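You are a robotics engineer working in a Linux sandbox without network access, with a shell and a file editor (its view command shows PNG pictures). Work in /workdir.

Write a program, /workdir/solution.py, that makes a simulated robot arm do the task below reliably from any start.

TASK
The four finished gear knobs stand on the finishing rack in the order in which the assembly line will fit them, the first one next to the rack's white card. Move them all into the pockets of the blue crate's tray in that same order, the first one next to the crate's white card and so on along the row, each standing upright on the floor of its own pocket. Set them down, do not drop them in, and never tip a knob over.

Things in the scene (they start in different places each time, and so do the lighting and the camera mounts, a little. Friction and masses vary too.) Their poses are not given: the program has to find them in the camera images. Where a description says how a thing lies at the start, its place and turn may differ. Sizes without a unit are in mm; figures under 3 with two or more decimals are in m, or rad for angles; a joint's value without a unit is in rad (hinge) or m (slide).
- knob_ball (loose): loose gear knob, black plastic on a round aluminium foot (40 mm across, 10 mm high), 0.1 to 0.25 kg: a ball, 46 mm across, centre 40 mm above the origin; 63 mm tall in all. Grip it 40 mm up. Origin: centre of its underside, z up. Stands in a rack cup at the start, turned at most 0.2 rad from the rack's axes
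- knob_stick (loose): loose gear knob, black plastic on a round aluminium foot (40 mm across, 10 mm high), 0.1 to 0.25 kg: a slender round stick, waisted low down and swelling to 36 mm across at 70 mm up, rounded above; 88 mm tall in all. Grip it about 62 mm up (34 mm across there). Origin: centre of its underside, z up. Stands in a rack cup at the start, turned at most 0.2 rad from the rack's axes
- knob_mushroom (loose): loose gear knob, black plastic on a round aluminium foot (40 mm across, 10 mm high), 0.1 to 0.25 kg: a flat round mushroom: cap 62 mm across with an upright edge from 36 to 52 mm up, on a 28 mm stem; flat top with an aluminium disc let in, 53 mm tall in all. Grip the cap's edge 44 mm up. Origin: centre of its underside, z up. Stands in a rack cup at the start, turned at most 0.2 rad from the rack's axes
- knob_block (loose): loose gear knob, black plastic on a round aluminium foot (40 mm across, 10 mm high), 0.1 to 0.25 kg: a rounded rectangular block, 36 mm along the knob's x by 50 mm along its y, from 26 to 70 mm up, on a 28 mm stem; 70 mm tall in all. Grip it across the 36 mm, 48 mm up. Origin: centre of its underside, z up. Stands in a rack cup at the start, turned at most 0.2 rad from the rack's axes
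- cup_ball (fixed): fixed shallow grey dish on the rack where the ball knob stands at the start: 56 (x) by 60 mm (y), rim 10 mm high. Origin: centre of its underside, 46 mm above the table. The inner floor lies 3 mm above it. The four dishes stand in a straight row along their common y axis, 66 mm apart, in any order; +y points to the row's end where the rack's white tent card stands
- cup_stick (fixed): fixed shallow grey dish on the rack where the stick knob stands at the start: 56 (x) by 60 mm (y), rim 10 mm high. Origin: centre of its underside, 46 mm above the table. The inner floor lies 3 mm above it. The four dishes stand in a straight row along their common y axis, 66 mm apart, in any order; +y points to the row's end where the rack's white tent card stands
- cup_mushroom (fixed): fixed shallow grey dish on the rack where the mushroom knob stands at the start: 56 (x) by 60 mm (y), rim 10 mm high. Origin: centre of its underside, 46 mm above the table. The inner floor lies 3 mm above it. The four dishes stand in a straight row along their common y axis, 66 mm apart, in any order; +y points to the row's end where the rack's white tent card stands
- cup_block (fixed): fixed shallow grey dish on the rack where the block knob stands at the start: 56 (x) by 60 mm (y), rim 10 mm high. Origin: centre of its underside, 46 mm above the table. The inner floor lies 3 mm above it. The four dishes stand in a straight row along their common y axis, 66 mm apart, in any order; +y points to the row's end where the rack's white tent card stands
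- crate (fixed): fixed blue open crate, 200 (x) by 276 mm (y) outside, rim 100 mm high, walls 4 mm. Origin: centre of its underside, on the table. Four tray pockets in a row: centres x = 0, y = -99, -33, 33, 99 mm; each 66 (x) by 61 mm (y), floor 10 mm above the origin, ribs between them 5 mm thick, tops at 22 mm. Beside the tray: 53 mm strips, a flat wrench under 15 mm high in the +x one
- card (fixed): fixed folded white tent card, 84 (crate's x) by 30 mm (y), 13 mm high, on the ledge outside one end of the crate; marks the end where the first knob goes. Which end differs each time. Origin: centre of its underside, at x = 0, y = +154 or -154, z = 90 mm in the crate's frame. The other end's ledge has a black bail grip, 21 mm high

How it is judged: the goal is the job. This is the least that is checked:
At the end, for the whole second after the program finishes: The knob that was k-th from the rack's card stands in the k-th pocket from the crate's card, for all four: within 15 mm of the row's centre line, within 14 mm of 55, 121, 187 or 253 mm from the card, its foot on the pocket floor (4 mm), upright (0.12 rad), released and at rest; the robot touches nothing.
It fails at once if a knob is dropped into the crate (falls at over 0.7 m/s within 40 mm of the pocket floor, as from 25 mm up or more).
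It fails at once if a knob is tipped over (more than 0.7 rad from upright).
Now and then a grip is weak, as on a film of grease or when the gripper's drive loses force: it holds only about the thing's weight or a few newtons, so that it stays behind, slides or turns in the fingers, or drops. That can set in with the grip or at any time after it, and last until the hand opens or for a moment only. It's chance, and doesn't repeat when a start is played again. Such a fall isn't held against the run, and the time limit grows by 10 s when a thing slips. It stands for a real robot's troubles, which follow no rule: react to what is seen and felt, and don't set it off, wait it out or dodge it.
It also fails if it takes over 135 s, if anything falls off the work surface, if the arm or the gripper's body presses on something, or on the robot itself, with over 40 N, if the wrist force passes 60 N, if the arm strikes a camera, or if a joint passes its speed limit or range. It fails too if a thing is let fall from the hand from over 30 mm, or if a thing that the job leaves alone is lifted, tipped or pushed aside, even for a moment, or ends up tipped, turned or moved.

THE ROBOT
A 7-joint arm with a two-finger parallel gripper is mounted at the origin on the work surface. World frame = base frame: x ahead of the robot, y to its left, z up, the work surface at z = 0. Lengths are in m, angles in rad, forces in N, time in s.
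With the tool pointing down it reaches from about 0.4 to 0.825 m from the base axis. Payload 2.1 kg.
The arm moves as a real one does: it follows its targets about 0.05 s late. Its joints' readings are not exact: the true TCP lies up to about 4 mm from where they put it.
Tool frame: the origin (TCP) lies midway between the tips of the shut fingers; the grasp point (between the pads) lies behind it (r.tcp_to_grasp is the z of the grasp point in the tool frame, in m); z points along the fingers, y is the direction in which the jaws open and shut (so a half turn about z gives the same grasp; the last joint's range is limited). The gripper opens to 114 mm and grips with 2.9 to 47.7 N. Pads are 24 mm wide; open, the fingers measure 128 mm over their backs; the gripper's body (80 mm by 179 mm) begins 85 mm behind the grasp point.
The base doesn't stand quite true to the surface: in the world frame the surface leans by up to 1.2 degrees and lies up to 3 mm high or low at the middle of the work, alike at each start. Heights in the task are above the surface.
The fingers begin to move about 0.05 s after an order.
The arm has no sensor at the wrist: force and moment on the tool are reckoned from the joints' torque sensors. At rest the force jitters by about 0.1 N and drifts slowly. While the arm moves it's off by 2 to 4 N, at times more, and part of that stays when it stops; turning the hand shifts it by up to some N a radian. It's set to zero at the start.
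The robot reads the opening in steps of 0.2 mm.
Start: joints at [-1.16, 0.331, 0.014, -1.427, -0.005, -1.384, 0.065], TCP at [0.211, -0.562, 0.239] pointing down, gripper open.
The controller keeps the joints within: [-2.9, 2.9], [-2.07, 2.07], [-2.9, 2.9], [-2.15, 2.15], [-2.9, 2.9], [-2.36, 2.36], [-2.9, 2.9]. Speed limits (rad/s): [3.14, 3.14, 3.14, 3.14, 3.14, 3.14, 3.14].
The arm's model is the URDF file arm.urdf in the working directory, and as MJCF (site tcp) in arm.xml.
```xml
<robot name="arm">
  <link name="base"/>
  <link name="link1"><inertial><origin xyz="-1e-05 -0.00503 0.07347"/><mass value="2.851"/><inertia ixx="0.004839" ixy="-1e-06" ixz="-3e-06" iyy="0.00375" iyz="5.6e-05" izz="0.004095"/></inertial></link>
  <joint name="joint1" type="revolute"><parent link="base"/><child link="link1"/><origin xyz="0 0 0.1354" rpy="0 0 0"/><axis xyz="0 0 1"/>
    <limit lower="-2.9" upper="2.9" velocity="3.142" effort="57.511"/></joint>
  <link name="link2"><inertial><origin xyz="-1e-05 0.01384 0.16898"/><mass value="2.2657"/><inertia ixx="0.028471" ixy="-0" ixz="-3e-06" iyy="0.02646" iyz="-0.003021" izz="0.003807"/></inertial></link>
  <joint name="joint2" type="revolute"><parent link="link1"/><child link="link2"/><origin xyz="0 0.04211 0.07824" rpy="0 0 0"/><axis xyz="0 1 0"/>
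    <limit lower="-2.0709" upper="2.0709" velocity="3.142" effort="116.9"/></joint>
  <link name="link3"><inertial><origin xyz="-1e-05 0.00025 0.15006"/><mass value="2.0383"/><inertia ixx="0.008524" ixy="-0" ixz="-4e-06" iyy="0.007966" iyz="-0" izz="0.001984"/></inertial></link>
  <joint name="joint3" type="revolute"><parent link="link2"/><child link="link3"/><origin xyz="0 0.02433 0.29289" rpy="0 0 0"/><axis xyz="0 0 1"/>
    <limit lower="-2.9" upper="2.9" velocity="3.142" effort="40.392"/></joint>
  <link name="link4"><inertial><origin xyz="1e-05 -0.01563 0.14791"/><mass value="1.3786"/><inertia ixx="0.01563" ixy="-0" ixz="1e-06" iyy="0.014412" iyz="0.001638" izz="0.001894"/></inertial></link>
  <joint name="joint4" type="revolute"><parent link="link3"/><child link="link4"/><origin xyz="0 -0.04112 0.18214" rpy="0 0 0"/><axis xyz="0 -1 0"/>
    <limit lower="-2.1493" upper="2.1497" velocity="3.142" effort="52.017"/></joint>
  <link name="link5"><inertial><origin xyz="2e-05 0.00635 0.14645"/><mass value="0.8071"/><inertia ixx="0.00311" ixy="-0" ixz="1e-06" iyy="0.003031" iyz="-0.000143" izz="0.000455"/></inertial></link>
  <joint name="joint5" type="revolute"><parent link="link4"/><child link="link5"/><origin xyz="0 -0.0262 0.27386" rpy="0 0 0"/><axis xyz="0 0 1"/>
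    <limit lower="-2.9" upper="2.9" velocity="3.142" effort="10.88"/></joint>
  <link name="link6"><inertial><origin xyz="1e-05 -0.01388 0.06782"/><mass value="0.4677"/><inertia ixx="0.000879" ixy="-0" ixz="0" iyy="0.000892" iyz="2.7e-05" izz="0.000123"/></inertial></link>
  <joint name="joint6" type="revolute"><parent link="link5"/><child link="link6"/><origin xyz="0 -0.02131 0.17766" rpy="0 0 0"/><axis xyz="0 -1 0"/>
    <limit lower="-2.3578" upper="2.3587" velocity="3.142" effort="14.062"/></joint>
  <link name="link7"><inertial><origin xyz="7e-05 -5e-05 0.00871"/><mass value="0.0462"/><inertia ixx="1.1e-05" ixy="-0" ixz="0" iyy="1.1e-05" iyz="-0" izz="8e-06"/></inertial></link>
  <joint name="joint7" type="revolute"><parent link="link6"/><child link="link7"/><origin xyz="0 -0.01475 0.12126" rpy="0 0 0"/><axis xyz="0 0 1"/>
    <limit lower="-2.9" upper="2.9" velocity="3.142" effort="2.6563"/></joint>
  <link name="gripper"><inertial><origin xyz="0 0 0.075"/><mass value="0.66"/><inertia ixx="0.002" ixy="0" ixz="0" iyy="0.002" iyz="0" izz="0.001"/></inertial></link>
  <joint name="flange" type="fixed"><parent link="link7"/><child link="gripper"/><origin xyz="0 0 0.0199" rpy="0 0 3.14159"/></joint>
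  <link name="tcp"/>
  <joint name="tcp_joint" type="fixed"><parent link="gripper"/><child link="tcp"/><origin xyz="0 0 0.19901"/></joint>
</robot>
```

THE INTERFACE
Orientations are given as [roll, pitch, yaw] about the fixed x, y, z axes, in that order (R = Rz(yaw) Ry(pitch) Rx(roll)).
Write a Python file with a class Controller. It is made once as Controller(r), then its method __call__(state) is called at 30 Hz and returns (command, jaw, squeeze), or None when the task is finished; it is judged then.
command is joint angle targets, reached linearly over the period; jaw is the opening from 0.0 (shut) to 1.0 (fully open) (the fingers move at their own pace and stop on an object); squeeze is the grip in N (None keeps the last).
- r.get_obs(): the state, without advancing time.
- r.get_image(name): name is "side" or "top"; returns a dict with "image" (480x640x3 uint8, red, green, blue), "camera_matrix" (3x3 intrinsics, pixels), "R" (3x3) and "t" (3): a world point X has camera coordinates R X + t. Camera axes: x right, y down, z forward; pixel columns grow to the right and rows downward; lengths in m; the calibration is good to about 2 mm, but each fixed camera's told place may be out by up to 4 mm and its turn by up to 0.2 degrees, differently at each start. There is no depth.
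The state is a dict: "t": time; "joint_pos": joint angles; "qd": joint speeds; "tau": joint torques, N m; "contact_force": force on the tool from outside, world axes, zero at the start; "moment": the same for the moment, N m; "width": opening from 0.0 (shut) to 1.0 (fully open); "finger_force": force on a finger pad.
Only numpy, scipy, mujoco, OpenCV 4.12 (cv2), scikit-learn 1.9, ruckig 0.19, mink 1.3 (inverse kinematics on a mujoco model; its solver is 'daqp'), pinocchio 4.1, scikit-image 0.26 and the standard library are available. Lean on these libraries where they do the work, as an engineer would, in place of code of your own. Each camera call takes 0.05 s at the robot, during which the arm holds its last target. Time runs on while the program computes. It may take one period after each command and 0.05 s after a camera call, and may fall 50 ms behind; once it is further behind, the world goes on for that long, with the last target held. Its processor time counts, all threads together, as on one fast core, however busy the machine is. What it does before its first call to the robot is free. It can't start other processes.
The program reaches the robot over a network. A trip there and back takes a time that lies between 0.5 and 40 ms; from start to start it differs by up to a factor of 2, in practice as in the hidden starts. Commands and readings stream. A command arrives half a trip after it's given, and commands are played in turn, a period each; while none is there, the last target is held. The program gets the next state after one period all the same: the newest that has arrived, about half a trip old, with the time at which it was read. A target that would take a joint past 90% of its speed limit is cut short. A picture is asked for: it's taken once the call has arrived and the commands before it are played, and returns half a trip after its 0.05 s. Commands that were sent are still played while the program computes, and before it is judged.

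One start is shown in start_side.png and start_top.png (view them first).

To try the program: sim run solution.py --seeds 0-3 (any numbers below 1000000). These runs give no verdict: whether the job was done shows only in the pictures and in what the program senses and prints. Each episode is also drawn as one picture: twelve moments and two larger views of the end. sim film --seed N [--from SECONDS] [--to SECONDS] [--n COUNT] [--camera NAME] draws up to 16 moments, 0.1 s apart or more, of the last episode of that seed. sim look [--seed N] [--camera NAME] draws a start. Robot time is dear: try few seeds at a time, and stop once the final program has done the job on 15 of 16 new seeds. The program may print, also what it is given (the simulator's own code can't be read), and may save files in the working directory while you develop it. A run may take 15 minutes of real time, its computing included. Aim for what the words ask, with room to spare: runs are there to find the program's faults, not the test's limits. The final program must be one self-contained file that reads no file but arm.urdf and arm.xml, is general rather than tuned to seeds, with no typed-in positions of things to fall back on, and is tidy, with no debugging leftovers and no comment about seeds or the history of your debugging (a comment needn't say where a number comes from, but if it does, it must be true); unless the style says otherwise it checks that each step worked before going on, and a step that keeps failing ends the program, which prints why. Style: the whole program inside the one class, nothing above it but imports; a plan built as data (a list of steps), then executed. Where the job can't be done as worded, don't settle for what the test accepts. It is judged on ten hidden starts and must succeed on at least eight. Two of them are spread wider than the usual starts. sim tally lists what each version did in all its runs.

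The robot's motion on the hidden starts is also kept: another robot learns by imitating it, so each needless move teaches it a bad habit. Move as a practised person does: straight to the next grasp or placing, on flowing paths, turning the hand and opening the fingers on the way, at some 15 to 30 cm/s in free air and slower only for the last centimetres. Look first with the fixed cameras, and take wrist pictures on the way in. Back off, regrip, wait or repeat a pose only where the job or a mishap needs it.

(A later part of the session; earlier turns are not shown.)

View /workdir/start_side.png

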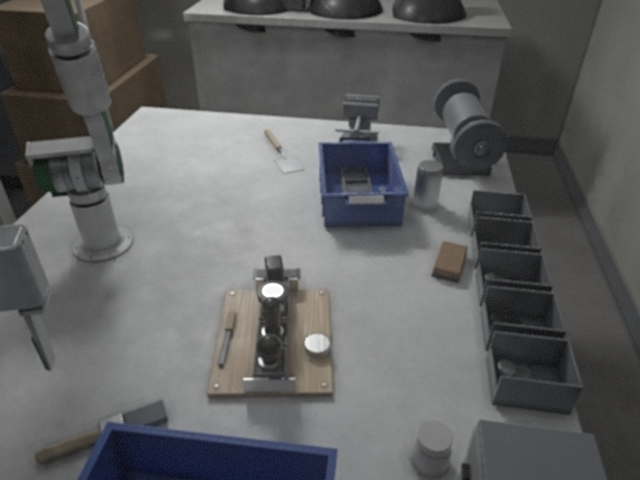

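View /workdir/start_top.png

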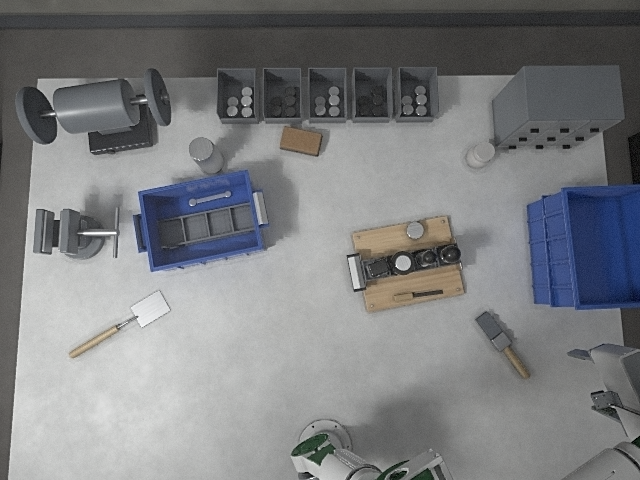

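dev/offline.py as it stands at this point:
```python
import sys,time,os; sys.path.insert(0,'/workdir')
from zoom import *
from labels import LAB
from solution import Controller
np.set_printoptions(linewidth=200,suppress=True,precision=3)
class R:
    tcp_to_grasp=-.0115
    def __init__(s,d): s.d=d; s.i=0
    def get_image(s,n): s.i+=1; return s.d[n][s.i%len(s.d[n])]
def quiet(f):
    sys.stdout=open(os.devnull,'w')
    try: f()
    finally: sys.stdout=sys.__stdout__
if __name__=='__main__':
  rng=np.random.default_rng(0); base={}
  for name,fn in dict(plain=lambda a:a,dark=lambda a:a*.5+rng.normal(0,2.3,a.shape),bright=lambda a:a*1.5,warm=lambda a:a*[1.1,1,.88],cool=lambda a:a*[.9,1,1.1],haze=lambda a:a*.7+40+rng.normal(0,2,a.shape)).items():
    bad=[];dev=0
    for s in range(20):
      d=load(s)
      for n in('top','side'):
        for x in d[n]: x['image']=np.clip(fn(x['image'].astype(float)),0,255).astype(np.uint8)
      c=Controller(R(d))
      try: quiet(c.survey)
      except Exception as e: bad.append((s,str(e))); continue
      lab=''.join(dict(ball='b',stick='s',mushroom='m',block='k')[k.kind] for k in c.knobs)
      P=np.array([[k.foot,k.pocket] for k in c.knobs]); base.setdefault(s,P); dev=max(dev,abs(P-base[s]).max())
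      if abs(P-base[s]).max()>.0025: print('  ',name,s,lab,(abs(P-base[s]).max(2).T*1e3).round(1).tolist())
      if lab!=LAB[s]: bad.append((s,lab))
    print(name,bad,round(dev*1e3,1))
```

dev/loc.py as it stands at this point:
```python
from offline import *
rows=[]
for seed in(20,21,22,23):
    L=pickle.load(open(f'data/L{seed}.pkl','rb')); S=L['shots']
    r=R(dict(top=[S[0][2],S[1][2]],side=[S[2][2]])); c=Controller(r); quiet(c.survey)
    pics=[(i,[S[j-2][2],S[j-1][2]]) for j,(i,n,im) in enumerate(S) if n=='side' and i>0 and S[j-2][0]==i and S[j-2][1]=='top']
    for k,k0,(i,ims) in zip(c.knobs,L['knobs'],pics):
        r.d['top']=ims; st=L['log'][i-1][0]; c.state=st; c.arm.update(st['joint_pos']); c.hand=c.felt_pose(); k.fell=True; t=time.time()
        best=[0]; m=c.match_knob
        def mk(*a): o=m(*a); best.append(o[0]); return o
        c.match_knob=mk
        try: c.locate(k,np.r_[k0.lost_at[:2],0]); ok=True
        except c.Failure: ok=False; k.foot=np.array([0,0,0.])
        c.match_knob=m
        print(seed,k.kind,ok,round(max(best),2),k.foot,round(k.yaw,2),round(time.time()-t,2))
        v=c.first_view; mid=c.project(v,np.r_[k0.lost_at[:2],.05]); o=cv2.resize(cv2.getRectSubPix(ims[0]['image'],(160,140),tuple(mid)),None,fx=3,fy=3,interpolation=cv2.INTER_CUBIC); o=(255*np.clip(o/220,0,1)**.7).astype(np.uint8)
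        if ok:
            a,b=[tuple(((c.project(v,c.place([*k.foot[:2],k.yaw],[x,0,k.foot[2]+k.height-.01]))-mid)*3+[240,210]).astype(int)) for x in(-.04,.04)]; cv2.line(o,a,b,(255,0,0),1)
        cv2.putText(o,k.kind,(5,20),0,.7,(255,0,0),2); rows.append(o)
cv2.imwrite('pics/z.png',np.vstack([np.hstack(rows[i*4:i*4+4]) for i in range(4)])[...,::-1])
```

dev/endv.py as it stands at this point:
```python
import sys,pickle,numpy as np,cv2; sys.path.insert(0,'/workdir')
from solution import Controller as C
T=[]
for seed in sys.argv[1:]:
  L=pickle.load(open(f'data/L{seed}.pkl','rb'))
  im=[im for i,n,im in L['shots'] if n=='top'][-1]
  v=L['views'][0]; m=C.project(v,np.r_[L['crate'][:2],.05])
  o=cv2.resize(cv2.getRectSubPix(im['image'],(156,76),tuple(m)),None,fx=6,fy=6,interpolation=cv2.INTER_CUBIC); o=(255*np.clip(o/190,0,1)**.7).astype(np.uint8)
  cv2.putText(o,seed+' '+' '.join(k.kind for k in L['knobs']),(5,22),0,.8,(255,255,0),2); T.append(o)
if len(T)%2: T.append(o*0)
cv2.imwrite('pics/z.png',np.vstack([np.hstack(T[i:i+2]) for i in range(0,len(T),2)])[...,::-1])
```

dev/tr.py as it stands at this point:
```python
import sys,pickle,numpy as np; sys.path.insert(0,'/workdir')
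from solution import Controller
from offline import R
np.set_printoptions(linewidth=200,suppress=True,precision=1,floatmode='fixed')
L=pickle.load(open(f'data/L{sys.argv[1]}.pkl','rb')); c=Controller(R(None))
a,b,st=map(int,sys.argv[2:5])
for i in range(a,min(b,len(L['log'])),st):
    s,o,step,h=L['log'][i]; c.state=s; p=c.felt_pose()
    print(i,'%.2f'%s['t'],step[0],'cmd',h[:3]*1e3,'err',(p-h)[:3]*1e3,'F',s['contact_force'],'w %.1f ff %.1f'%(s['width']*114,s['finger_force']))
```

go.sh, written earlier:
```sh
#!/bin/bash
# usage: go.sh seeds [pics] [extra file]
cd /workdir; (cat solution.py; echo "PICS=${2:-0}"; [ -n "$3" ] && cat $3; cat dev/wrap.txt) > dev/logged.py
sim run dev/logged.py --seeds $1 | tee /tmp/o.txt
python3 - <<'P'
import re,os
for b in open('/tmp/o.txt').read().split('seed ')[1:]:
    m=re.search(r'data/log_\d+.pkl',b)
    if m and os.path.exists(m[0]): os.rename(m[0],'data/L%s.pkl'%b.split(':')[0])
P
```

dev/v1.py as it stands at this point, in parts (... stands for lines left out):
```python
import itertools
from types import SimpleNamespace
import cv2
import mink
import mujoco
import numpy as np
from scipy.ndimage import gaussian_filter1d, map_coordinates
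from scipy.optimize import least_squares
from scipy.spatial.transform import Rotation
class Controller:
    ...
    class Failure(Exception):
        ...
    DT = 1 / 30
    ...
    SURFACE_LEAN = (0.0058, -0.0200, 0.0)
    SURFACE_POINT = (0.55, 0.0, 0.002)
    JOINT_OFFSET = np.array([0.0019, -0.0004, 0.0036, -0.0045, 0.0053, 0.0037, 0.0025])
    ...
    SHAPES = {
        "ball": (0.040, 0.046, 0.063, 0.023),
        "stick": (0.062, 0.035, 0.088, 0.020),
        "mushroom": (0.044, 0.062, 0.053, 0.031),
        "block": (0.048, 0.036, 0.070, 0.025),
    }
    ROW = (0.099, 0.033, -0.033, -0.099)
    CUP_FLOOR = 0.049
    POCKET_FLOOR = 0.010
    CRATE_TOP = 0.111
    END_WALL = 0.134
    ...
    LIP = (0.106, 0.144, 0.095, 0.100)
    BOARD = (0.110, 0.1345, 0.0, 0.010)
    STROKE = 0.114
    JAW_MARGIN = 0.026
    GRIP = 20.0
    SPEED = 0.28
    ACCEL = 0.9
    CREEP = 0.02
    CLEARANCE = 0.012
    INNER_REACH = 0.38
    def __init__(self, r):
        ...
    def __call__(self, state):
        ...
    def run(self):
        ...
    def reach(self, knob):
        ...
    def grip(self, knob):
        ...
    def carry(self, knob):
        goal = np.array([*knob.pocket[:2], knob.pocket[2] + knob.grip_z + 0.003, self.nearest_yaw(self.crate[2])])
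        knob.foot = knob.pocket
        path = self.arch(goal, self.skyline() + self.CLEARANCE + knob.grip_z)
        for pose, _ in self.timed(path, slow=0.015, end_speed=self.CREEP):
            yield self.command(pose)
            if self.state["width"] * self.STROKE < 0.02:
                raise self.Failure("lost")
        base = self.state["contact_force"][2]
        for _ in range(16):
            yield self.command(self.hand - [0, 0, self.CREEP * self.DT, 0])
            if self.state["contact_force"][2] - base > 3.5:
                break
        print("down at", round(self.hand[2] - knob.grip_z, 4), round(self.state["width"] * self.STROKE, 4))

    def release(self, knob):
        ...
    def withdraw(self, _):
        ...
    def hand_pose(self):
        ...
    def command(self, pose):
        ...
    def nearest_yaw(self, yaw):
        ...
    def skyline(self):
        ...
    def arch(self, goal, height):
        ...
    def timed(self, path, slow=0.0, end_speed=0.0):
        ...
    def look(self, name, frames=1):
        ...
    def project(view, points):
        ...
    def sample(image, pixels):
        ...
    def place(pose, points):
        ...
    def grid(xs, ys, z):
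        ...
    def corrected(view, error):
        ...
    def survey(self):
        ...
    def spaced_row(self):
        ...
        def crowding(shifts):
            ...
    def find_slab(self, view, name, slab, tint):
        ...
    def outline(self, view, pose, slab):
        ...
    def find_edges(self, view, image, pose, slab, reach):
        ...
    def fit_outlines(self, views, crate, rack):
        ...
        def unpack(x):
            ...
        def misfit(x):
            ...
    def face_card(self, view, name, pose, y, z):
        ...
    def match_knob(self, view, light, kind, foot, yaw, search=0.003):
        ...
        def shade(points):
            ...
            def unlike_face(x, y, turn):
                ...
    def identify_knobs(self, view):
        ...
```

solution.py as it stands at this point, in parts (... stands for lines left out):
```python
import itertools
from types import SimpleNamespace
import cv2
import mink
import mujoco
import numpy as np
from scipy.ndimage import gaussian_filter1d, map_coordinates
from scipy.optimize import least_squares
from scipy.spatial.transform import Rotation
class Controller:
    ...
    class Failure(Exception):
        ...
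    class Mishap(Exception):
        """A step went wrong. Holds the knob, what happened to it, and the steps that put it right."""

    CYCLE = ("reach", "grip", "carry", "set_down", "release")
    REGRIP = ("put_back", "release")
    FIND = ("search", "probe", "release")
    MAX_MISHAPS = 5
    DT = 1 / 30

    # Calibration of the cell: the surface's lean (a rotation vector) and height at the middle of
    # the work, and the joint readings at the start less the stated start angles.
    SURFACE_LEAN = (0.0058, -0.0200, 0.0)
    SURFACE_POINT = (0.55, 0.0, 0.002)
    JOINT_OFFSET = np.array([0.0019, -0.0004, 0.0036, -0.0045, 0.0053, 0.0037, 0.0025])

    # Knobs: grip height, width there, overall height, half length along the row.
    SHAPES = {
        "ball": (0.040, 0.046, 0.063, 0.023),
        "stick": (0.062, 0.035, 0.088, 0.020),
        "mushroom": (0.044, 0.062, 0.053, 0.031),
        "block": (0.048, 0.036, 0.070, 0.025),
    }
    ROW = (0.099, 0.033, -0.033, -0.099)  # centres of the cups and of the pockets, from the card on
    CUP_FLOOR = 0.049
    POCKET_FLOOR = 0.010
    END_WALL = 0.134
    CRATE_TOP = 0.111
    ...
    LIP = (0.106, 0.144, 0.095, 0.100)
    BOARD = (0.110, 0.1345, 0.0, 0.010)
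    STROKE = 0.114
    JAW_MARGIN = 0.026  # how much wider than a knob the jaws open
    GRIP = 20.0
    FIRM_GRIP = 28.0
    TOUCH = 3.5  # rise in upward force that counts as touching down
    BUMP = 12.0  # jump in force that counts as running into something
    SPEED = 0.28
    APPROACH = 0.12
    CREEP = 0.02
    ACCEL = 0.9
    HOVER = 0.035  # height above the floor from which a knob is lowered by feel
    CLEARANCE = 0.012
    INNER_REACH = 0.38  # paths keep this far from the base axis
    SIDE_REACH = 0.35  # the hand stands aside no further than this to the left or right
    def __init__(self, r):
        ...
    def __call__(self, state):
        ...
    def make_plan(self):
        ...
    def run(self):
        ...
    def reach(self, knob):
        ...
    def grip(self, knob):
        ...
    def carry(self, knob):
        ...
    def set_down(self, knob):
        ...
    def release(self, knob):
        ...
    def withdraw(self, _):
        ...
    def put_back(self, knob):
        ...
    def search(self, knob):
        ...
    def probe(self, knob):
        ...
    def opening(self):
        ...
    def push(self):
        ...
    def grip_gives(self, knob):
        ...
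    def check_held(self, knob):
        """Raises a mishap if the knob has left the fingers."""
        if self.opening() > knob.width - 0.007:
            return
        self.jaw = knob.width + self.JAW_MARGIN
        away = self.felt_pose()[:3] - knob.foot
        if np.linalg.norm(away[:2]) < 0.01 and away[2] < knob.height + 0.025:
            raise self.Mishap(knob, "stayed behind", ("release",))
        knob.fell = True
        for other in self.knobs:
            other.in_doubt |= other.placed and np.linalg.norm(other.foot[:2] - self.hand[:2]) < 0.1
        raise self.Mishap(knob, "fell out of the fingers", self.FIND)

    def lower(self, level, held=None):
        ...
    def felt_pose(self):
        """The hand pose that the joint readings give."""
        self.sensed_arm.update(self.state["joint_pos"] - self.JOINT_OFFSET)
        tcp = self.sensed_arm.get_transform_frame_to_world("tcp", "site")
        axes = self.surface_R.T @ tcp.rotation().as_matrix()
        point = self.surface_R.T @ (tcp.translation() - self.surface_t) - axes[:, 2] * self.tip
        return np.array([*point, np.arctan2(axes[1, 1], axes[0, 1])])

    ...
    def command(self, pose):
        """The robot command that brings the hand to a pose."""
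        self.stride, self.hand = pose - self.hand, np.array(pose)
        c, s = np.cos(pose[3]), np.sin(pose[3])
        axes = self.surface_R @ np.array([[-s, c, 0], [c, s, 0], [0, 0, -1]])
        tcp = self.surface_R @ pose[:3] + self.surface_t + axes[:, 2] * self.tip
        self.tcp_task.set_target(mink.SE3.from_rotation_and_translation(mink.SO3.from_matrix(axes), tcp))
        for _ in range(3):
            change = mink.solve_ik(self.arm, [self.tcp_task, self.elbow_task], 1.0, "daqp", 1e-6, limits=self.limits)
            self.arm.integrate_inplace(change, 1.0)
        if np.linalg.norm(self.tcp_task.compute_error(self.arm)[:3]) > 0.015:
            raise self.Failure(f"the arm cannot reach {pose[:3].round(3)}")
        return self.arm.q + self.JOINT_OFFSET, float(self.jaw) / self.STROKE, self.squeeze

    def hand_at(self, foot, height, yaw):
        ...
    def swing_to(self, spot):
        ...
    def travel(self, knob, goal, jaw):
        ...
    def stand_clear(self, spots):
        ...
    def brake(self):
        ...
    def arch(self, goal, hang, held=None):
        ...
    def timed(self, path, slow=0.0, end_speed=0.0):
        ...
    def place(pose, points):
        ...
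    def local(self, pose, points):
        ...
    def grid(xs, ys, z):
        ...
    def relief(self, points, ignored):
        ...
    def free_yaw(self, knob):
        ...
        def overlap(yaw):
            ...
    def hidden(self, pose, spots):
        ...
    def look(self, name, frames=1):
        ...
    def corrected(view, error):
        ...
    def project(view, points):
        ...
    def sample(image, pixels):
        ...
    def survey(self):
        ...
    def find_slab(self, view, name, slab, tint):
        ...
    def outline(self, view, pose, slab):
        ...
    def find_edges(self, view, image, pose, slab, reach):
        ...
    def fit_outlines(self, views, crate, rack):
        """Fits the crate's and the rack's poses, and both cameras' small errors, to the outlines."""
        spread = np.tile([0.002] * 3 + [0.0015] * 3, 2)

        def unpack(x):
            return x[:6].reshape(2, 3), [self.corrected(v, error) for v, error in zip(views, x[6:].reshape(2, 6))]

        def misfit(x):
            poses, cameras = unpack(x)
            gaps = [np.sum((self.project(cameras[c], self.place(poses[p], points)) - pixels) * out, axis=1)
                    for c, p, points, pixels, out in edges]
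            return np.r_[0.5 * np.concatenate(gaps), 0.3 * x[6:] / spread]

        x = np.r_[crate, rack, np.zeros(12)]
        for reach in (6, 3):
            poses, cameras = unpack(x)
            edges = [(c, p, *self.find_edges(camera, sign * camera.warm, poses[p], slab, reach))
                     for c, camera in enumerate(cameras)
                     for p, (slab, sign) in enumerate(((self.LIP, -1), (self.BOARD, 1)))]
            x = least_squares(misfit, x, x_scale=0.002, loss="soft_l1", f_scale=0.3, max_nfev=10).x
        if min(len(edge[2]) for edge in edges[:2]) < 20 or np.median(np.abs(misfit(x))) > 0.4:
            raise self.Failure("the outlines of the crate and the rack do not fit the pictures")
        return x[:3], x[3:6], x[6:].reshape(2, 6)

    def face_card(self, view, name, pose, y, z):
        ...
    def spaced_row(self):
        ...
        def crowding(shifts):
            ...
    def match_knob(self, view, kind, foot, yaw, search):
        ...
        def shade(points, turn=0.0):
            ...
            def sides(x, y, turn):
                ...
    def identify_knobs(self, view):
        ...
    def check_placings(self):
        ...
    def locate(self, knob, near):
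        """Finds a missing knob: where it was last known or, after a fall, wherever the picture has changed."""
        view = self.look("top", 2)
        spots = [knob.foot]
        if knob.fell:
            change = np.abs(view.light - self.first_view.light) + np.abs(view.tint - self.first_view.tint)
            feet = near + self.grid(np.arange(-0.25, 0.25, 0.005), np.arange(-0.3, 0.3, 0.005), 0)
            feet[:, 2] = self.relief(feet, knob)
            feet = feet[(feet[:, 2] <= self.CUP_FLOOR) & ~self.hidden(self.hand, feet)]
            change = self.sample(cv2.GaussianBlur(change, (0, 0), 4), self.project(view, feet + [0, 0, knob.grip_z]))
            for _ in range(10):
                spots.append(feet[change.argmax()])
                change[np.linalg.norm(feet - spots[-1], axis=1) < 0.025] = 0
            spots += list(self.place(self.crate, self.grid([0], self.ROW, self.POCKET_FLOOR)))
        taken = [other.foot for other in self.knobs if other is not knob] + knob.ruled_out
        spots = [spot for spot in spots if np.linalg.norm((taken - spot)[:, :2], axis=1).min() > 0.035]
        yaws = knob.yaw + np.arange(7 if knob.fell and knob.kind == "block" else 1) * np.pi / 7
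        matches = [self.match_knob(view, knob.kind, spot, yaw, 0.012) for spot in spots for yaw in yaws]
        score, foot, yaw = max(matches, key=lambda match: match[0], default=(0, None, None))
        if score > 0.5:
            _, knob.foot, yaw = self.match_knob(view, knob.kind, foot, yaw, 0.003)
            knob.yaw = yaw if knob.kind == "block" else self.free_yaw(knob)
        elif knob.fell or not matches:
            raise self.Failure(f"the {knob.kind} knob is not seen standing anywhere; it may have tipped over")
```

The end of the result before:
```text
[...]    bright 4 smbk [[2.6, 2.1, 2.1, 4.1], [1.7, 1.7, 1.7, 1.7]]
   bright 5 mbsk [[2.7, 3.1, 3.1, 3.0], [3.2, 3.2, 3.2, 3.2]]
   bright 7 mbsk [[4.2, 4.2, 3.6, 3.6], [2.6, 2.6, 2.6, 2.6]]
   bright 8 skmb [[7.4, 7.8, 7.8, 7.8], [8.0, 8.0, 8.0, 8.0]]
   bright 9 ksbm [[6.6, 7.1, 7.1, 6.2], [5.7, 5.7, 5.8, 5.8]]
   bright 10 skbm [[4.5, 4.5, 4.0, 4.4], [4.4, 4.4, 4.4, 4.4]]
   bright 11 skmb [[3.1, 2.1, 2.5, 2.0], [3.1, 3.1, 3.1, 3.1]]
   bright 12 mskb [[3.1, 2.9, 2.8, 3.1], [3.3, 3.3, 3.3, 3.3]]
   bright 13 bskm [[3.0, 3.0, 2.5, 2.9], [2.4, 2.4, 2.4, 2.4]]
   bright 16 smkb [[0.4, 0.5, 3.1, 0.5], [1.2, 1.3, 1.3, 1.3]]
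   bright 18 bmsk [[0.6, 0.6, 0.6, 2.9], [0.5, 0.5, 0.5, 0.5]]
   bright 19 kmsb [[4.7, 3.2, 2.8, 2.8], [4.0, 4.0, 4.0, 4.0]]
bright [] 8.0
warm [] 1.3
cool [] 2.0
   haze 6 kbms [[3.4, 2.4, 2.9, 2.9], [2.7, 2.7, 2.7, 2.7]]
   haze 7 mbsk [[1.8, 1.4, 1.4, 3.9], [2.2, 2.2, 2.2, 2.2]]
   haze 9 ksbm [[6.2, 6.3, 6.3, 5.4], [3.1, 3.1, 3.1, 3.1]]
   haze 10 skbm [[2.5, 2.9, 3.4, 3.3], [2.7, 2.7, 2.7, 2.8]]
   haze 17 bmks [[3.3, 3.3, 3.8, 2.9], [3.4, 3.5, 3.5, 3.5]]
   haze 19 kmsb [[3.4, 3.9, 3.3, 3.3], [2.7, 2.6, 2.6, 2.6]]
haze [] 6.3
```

```bash
cd /workdir; python3 - <<'E'
s=open('solution.py').read()
s=s.replace("return np.r_[0.5 * np.concatenate(gaps), 0.3 * x[6:] / spread]","return np.r_[np.concatenate(gaps), self.PW * x[6:] / spread]")
s=s.replace('loss="soft_l1", f_scale=0.3,','loss="soft_l1", f_scale=0.6,').replace("misfit(x))) > 0.4","misfit(x))) > 0.8")
s=s.replace("    DT = 1 / 30\n","    DT = 1 / 30\n    PW = 2\n")
open('solution.py','w').write(s)
E
cat > dev/cal.py <<'E'
from offline import *
seeds=[int(a) for a in sys.argv[1:]]
LL={s:pickle.load(open(f'data/L{s}.pkl','rb')) for s in seeds}
for pw,ch in((.6,0),(1.2,0),(2,0),(4,0),(10,0),(1000,0)):
  out=[];Y=[]
  for seed,L in LL.items():
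    S=L['shots']; r=R(dict(top=[S[0][2],S[1][2]],side=[S[2][2]])); c=Controller(r); c.PW=pw
    try: quiet(c.survey)
    except Exception as e: print(seed,e); continue
    log=L['log']; tops=[(i,im) for i,n,im in S if n=='top' and 0<i<len(log) and 'grip' in (log[i][2][0],log[i-1][2][0])]
    i,im=tops[-1]; r.d['top']=[im]; v=c.look('top'); e=[]
    for k in c.knobs:
      rel=[j for j in range(i) if log[j][2]==('release',k.kind)]
      if not rel or k.kind=='block': continue
      c.state=log[rel[-1]][0] if 0 else log[[j for j in rel if j-1 not in rel][-1]][0]; h=c.felt_pose(); p=np.r_[h[:2],.01]
      sc,f,_=c.match_knob(v,k.kind,p,0,.008); sc,f,_=c.match_knob(v,k.kind,f,0,.002)
      if sc>.6: e.append(c.local([0,0,(c.crate[2]+1.57)%np.pi-1.57],f-p)[:2])
    if e: out.append(np.mean(e,0)*1e3)
  out=np.array(out); print(pw,'x mean %.1f sd %.1f'%(out[:,0].mean(),out[:,0].std()),out[:,0].round(1))
E
python3 dev/cal.py 0 1 2 3 4 5 6 7 8 9 24 25 26 27
```

```text
0.6 x mean -1.5 sd 1.8 [ 0.6 -2.3  1.5  0.6 -3.8 -2.1 -1.1 -2.2 -1.9  0.6 -4.3 -3.4 -3.2 -0.2]
1.2 x mean -1.5 sd 2.0 [ 0.7 -2.6  1.6  0.8 -3.9 -2.5 -1.  -2.4 -1.9  1.2 -4.3 -3.8 -3.2 -0.2]
2 x mean -1.6 sd 2.0 [ 0.4 -3.   1.7  1.  -3.9 -2.6 -0.8 -2.6 -1.9  0.6 -4.7 -4.  -3.  -0.2]
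4 x mean -1.8 sd 1.9 [-0.4 -3.   1.8  0.8 -4.  -2.9 -0.9 -2.7 -1.5 -0.5 -4.9 -4.1 -3.  -0.2]
10 x mean -1.7 sd 2.0 [-0.8 -2.6  2.3  0.9 -4.  -2.7 -0.9 -2.7 -1.5 -0.1 -5.  -4.5 -2.7  0.2]
9 the outlines of the crate and the rack do not fit the pictures
1000 x mean -1.7 sd 3.2 [ 3.  -4.4  3.5  0.1 -4.4 -2.4 -1.2 -2.1 -1.1 -5.6 -5.  -5.5  3.2]
```

```bash
cd /workdir; python3 - <<'E'
s=open('solution.py').read()
s=s.replace("    PW = 2\n","").replace("self.PW * x[6:] / spread","4 * x[6:] / spread")
s=s.replace('''            return np.r_[np.concatenate(gaps), 4 *''','''            # Points on one edge share their error, so the cameras' told poses weigh in heavily.
            return np.r_[np.concatenate(gaps), 4 *''')
s=s.replace('''    # Calibration of the cell: the surface's lean (a rotation vector) and height at the middle of
    # the work, and the joint readings at the start less the stated start angles.
''','''    # Calibration of the cell: the surface's lean (a rotation vector) and height at the middle of the
    # work, the joint readings at the start less the stated start angles, and the mean gap that remains
    # between where the joints put the hand and where the cameras see it.
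''')
s=s.replace("0.0037, 0.0025])\n","0.0037, 0.0025])\n    HAND_OFFSET = np.array([0.0017, 0.0, 0.0])\n")
s=s.replace("(tcp.translation() - self.surface_t)","(tcp.translation() - self.surface_t - self.HAND_OFFSET)")
s=s.replace("+ self.surface_t + axes[:, 2]","+ self.surface_t + self.HAND_OFFSET + axes[:, 2]")
s=s.replace('''            feet[:, 2] = self.relief(feet, knob)
            feet = feet[(feet[:, 2] <= self.CUP_FLOOR) & ~self.hidden(self.hand, feet)]
''','''            ground = self.relief(feet, knob)
            feet[:, 2] = np.where(ground <= self.CUP_FLOOR, ground, 0)
            feet = feet[~self.hidden(self.hand, feet)]
''')
s=s.replace("for _ in range(10):\n                spots","for _ in range(16):\n                spots").replace("axis=1) < 0.025] = 0","axis=1) < 0.018] = 0")
s=s.replace('''        elif knob.fell or not matches:
''','''        elif knob.ruled_out or (knob.fell and np.linalg.norm(knob.foot - knob.pocket) > 0.01):
''')
s=s.replace('''        knob.fell = True
''','''        knob.fell = True
        if np.linalg.norm(self.hand[:2] - knob.pocket[:2]) < 0.015:
            knob.foot, knob.yaw = knob.pocket.copy(), self.hand[3]
''')
s=s.replace('''        """Finds a missing knob: where it was last known or, after a fall, wherever the picture has changed."""''','''        """Finds a missing knob: where it was last known or, after a fall, wherever the picture has changed.

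        Black plastic hardly shows in a shaded pocket, so if nothing is seen, a likely place is left to the probe.
        """''')
open('solution.py','w').write(s)
E
OMP_NUM_THREADS=1 python3 dev/offline.py | grep -v "^   "; python3 dev/loc.py
cat > dev/inject.txt <<'E'
# per knob (in order): (kind of fault, step, trigger)
import numpy as _np
def _fault(s):
    if s.cur is None or s.cur.mishaps or getattr(s.cur,'used',0)>1: return None
    return FAULTS[s.knobs.index(s.cur)] if any(k is s.cur for k in s.knobs) else None
def _on(s):
    if s.cur is None or s.step[0] not in('carry','set_down') or s.cur.mishaps: return None
    kind,trig=FAULTS[[k.kind for k in s.knobs].index(s.cur.kind)]
    if not hasattr(s.cur,'n') and trig(s,s.cur): s.cur.n=len(s.log); print('inject',kind,s.cur.kind,s.hand.round(3))
    return (kind,len(s.log)-s.cur.n) if hasattr(s.cur,'n') else None
def spoof(s,st):
    f=_on(s)
    if f and f[0]=='weak' and f[1]<6: st['finger_force']*=.5
    if f and f[0]=='drop':
        st['width']=s.cur.held_width/.114 if f[1]<5 else .1; st['finger_force']=s.cur.held_force
    if f and f[0]=='slide' and f[1]<12: st['width']=s.cur.held_width/.114; st['finger_force']=s.cur.held_force
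    return st
def tamper(s,out):
    f=_on(s)
    if f and f[0]=='drop': return out[0],(s.cur.width+.012)/.114,out[2]
    if f and f[0]=='slide' and f[1]<3: return out[0],(s.cur.width+.004)/.114,out[2]
    return out
up=lambda h:(lambda s,k:s.hand[2]-k.foot[2]-k.grip_z>h)
way=lambda p:(lambda s,k:_np.linalg.norm(s.hand[:2]-k.foot[:2])>p*_np.linalg.norm(k.pocket[:2]-k.foot[:2]))
down=lambda h:(lambda s,k:way(.95)(s,k) and s.hand[2]-k.pocket[2]-k.grip_z<h)
E
(cat dev/inject.txt; echo "FAULTS=[('weak',up(.06)),('drop',up(.002)),('weak',way(.5)),('drop',down(.03))]") > /tmp/a.txt
(cat dev/inject.txt; echo "FAULTS=[('slide',up(.00005)),('drop',up(.04)),('drop',down(.05)),('weak',up(.002))]") > /tmp/b.txt
dev/go.sh 28-29 0 /tmp/a.txt | grep -v "picture\|data/log\|printed"; dev/go.sh 30-31 0 /tmp/b.txt | grep -v "picture\|data/log\|printed"; python3 dev/endv.py 28 29 30 31
```

```text
plain [] 0.0
dark [] 3.2
bright [] 7.3
warm [] 2.3
cool [] 3.7
haze [] 3.1
20 mushroom True 0.96 [0.441 0.12  0.01 ] -1.21 0.08
20 stick True 0.97 [0.508 0.219 0.049] 0.01 0.08
20 block True 0.57 [ 0.477 -0.159  0.01 ] 1.69 2.11
20 ball True 0.89 [ 0.499 -0.218  0.01 ] 0.01 0.1
21 block True 0.74 [0.777 0.229 0.   ] 0.03 3.41
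21 mushroom False 0.24 [0. 0. 0.] -0.17 0.07
21 ball True 0.51 [0.55  0.394 0.01 ] -0.17 0.1
21 stick False 0.47 [0. 0. 0.] -0.17 0.1
22 block True 0.54 [ 0.468 -0.249  0.01 ] 1.68 3.22
22 stick True 0.65 [ 0.394 -0.206  0.004] -1.16 0.08
22 mushroom False 0.3 [0. 0. 0.] 0.06 0.07
22 ball True 0.95 [ 0.531 -0.246  0.004] -1.16 0.07
23 block True 0.72 [ 0.668 -0.156  0.   ] 1.8 2.93
23 mushroom False 0.26 [0. 0. 0.] -0.16 0.07
23 stick True 0.69 [ 0.417 -0.055  0.   ] -0.16 0.09
23 ball True 1.0 [ 0.518 -0.249  0.01 ] -1.73 0.09
seed 28: ran (41.78 s, 1.04 s of it while the program computed)
  peaks (forces smoothed over 0.04 s; joint_speed as a share of its limit): {'wrist_N': 9.21, 'joint_speed': 0.24}
    Order from the card: ball, stick, mushroom, block
    inject weak ball [ 0.669 -0.063  0.154 -3.326]
    4.5 s: the ball knob is slipping
    inject drop stick [ 0.657 -0.129  0.114 -3.326]
    14.4 s: the stick knob stayed behind
    inject weak mushroom [ 0.549  0.031  0.204 -3.142]
    24.2 s: the mushroom knob is slipping; gripping harder
      down mushroom 0.0 doubt False
    inject drop block [ 0.466  0.188  0.085 -2.959]
    33.3 s: the block knob fell out of the fingers
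       search block [0.462 0.19  0.01 ] -2.76 False
       probe block [0.462 0.19  0.012] -2.76 True
    All four knobs are set down in their pockets.
seed 29: ran (37.48 s, 0.12 s of it while the program computed)
  peaks (forces smoothed over 0.04 s; joint_speed as a share of its limit): {'wrist_N': 6.13, 'joint_speed': 0.23}
    Order from the card: stick, block, ball, mushroom
    inject weak stick [ 0.631  0.304  0.178 -2.965]
    5.3 s: the stick knob is slipping
    inject drop block [ 0.639  0.238  0.1   -2.885]
    13.8 s: the block knob stayed behind
    inject weak ball [ 0.624 -0.013  0.2   -3.031]
    22.3 s: the ball knob is slipping; gripping harder
      down ball 0.5 doubt False
    inject drop mushroom [ 0.596 -0.261  0.082 -3.097]
    30.0 s: the mushroom knob fell out of the fingers
       search mushroom [ 0.599 -0.256  0.01 ] 0.18 False
       probe mushroom [ 0.599 -0.256  0.011] 0.18 True
    All four knobs are set down in their pockets.
2 run
seed 30: ran (40.46 s, 1.28 s of it while the program computed)
  peaks (forces smoothed over 0.04 s; joint_speed as a share of its limit): {'wrist_N': 9.48, 'joint_speed': 0.26}
    Order from the card: stick, mushroom, block, ball
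    inject slide stick [ 0.569  0.323  0.111 -3.185]
    inject drop mushroom [ 0.567  0.256  0.134 -3.185]
    11.3 s: the mushroom knob fell out of the fingers
       search mushroom [0.564 0.255 0.049] -0.04 False
       probe mushroom [0.564 0.255 0.05 ] -0.04 False
    inject drop block [ 0.479 -0.158  0.105 -3.132]
    25.8 s: the block knob fell out of the fingers
       search block [ 0.482 -0.156  0.01 ] -3.29 False
       probe block [ 0.482 -0.156  0.012] -3.29 True
    inject weak ball [ 0.561  0.123  0.092 -3.185]
    34.0 s: the ball knob is slipping
    All four knobs are set down in their pockets.
seed 31: ran (42.23 s, 0.82 s of it while the program computed)
  peaks (forces smoothed over 0.04 s; joint_speed as a share of its limit): {'wrist_N': 12.32, 'joint_speed': 0.27}
    Order from the card: ball, stick, block, mushroom
    inject slide ball [ 0.505  0.247  0.089 -3.153]
    inject drop stick [ 0.504  0.179  0.152 -3.153]
    13.2 s: the stick knob fell out of the fingers
       search stick [0.501 0.18  0.049] -0.01 False
       probe stick [0.501 0.18  0.051] -0.01 False
    inject drop block [ 0.488 -0.257  0.105 -3.272]
    27.9 s: the block knob fell out of the fingers
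       search block [ 0.488 -0.26   0.01 ] -3.15 False
       probe block [ 0.488 -0.26   0.012] -3.15 True
    inject weak mushroom [ 0.5    0.049  0.096 -3.153]
    36.2 s: the mushroom knob is slipping
    All four knobs are set down in their pockets.
2 run
```

View /workdir/pics/z.png

```bash
cd /workdir; python3 dev/tr.py 28 112 185 2; cat > dev/dbg.py <<'E'
from offline import *
L=pickle.load(open('data/L23.pkl','rb')); S=L['shots']
r=R(dict(top=[S[0][2],S[1][2]],side=[S[2][2]])); c=Controller(r); quiet(c.survey)
pics=[(i,[S[j-2][2],S[j-1][2]]) for j,(i,n,im) in enumerate(S) if n=='side' and i>0 and S[j-2][0]==i and S[j-2][1]=='top']
r.d['top']=pics[1][1]; v=c.look('top')
b=max((c.match_knob(v,'mushroom',p,0,.012) for p in c.grid(np.arange(.4,.6,.02),np.arange(-.2,0,.02),0)),key=lambda m:m[0]); print(b,c.knobs[0].foot)
E
python3 dev/dbg.py
```

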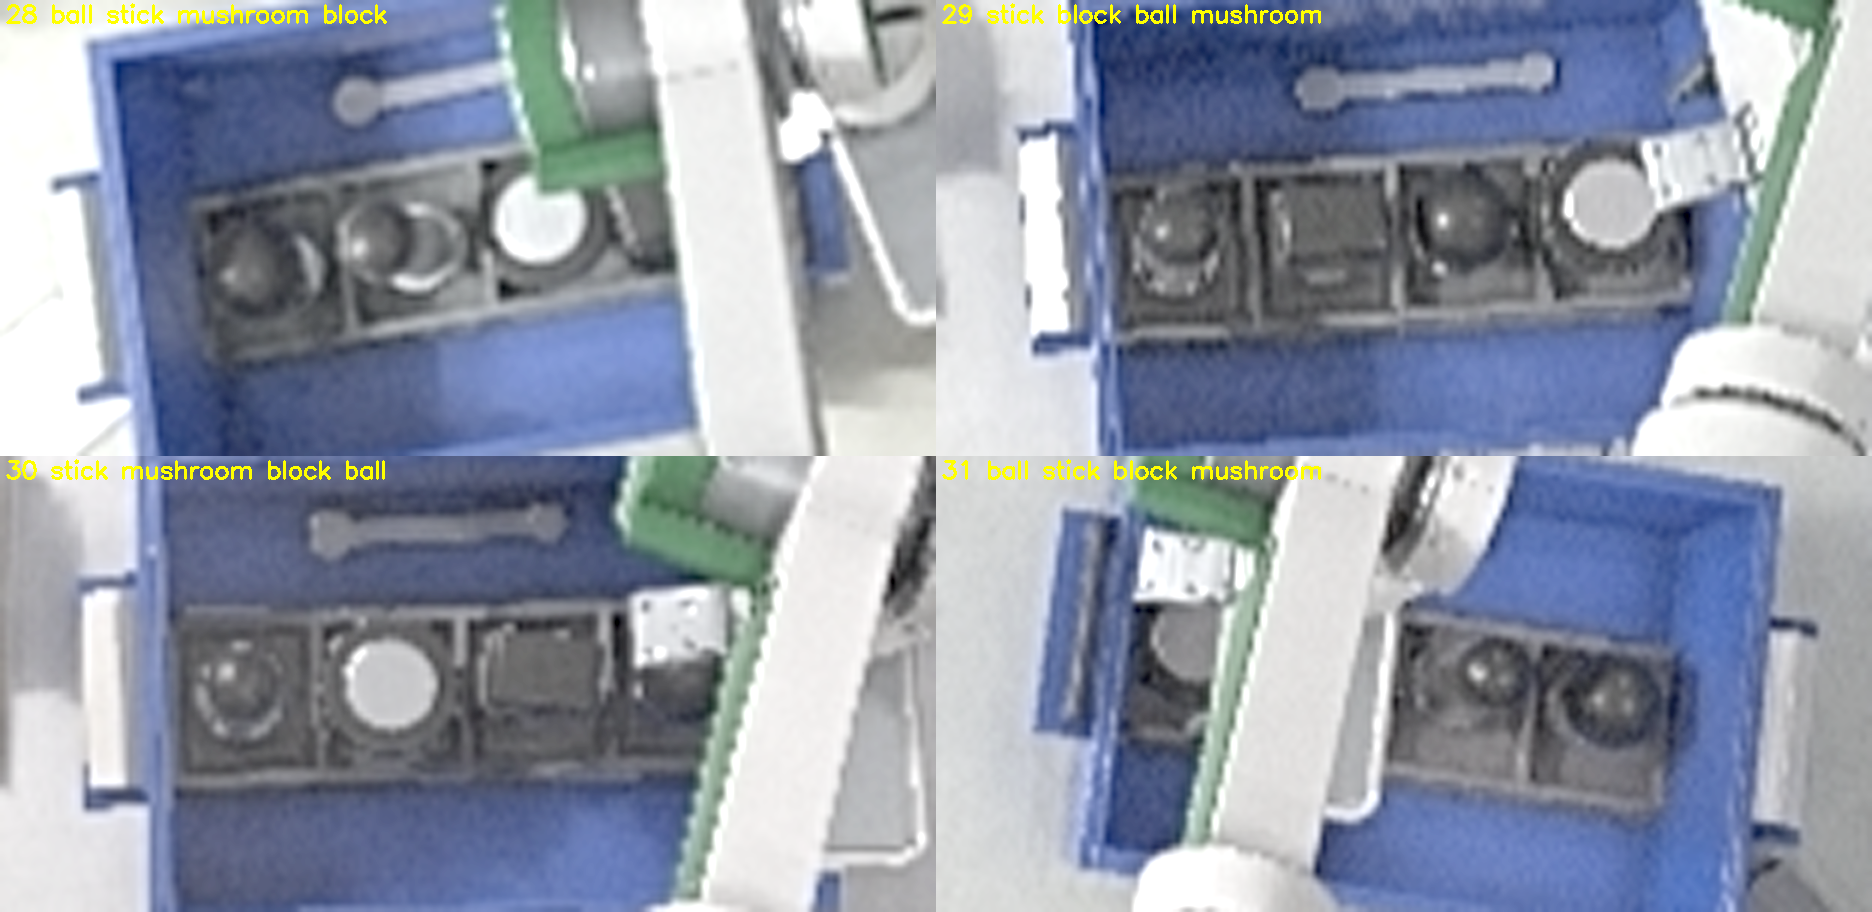

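```text
112 4.12 carry cmd [668.9 -63.1  90.3] err [ 1.5  0.4 -0.7] F [-0.2  0.0  1.0] w 45.3 ff 20.0
114 4.18 carry cmd [668.9 -63.1  94.3] err [ 1.5  0.4 -4.7] F [0.3 0.0 0.6] w 45.3 ff 20.0
116 4.25 carry cmd [668.9 -63.1 102.2] err [ -0.6   0.6 -12.5] F [ 0.1 -0.1 -2.2] w 45.3 ff 20.0
118 4.32 carry cmd [668.9 -63.1 114.2] err [ -2.8   0.6 -21.2] F [ 0.1 -1.0 -2.6] w 45.3 ff 20.0
120 4.38 carry cmd [668.9 -63.1 129.9] err [ -4.0   0.5 -25.7] F [-0.7  0.8 -2.4] w 45.3 ff 20.0
122 4.45 carry cmd [668.9 -63.1 146.7] err [ -5.3   0.6 -27.3] F [-1.3  0.6 -2.1] w 45.3 ff 20.0
124 4.52 carry cmd [668.9 -63.1 160.0] err [ -4.5   0.6 -23.2] F [-0.3  0.5 -1.8] w 45.3 ff 10.0
126 4.58 carry cmd [668.9 -63.1 165.6] err [ -2.7   0.4 -12.9] F [-0.9  0.3  0.4] w 45.3 ff 10.0
128 4.65 put_back cmd [668.9 -63.1 165.5] err [-0.7  0.1 -3.5] F [-0.8 -0.1  0.4] w 45.3 ff 10.0
130 4.72 put_back cmd [668.9 -63.1 164.3] err [-0.3  0.2 -0.6] F [ 0.0  0.1 -1.3] w 45.3 ff 20.0
132 4.78 put_back cmd [668.9 -63.1 160.3] err [-1.6  0.3  3.3] F [ 0.3 -0.1 -1.5] w 45.3 ff 20.0
134 4.85 put_back cmd [668.9 -63.1 152.4] err [-0.9 -0.0 10.5] F [-0.8  1.0 -1.7] w 45.3 ff 20.0
136 4.92 put_back cmd [668.9 -63.1 141.1] err [ 2.0 -0.2 17.1] F [-1.4 -0.6  0.0] w 45.3 ff 20.0
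138 4.98 put_back cmd [668.9 -63.1 129.6] err [ 2.7 -0.3 18.2] F [-0.5 -0.7 -0.2] w 45.3 ff 20.0
140 5.05 put_back cmd [668.9 -63.1 121.0] err [ 0.7 -0.3 14.2] F [-1.1 -0.5 -1.1] w 45.3 ff 20.0
142 5.12 put_back cmd [668.9 -63.1 116.3] err [-1.2 -0.2  8.3] F [-1.2 -0.1 -0.8] w 45.3 ff 20.0
144 5.18 put_back cmd [668.9 -63.1 113.6] err [-0.9 -0.3  4.4] F [-0.6 -0.4 -1.2] w 45.3 ff 20.0
146 5.25 put_back cmd [668.9 -63.1 111.0] err [-0.4 -0.3  4.1] F [-0.5  0.8 -0.6] w 45.3 ff 20.0
148 5.32 put_back cmd [668.9 -63.1 108.3] err [ 0.2 -0.5  4.4] F [-0.5  1.0 -0.8] w 45.3 ff 20.0
150 5.38 put_back cmd [668.9 -63.1 105.6] err [ 0.4 -0.5  4.4] F [-0.5  0.8 -1.1] w 45.3 ff 20.0
152 5.45 put_back cmd [668.9 -63.1 103.0] err [ 0.3 -0.6  4.1] F [-1.2 -0.2 -0.9] w 45.3 ff 20.0
154 5.52 put_back cmd [668.9 -63.1 100.3] err [ 0.2 -0.5  3.9] F [-1.1 -0.2 -0.4] w 45.3 ff 20.0
156 5.58 put_back cmd [668.9 -63.1  97.6] err [ 0.1 -0.6  3.7] F [-0.1  0.3 -0.5] w 45.3 ff 20.0
158 5.65 put_back cmd [668.9 -63.1  95.1] err [ 0.0 -0.6  3.5] F [-0.9 -0.2 -0.8] w 45.3 ff 20.0
160 5.72 put_back cmd [668.9 -63.1  93.0] err [-0.0 -0.6  2.8] F [-0.7 -0.6 -1.4] w 45.3 ff 20.0
162 5.78 put_back cmd [668.9 -63.1  91.4] err [-0.1 -0.6  2.2] F [-0.1 -0.6 -1.0] w 45.3 ff 20.0
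164 5.85 put_back cmd [668.9 -63.1  90.0] err [-0.1 -0.6  1.7] F [ 0.0  0.0 -1.4] w 45.3 ff 20.0
166 5.92 put_back cmd [668.9 -63.1  88.7] err [-0.1 -0.6  1.7] F [-0.5 -0.1 -1.0] w 45.3 ff 20.0
168 5.98 release cmd [668.9 -63.1  88.6] err [-0.1 -0.7  1.0] F [-0.6  0.5  2.8] w 45.3 ff 20.0
170 6.05 release cmd [668.9 -63.1  88.6] err [-0.1 -0.7  1.0] F [-1.3  0.4  3.9] w 45.5 ff 8.4
172 6.12 release cmd [668.9 -63.1  88.6] err [ 0.6 -0.8  0.6] F [-0.4 -0.6  0.8] w 50.8 ff 0.0
174 6.18 release cmd [668.9 -63.1  88.6] err [ 0.8 -0.7  0.6] F [-0.4 -0.5  1.0] w 58.9 ff 0.0
176 6.25 reach cmd [668.9 -63.1  89.0] err [ 0.7 -0.8  0.1] F [-0.1 -0.4  0.9] w 67.4 ff 0.0
178 6.32 grip cmd [668.9 -63.1  89.0] err [ 0.6 -0.6  0.1] F [-0.2 -0.2  0.6] w 71.0 ff 0.0
180 6.38 grip cmd [668.9 -63.1  89.0] err [ 0.6 -0.5  0.1] F [ 0.1 -0.2  0.3] w 69.5 ff 0.0
182 6.45 grip cmd [668.9 -63.1  89.0] err [ 0.5 -0.4  0.1] F [-0.1 -0.3  0.6] w 62.5 ff 0.0
184 6.52 grip cmd [668.9 -63.1  89.0] err [ 0.3 -0.4  0.1] F [-0.1 -0.4  0.9] w 54.0 ff 0.0
(np.float32(0.96383595), array([ 0.53 , -0.075,  0.   ]), 0) [ 0.474 -0.192  0.049]
```

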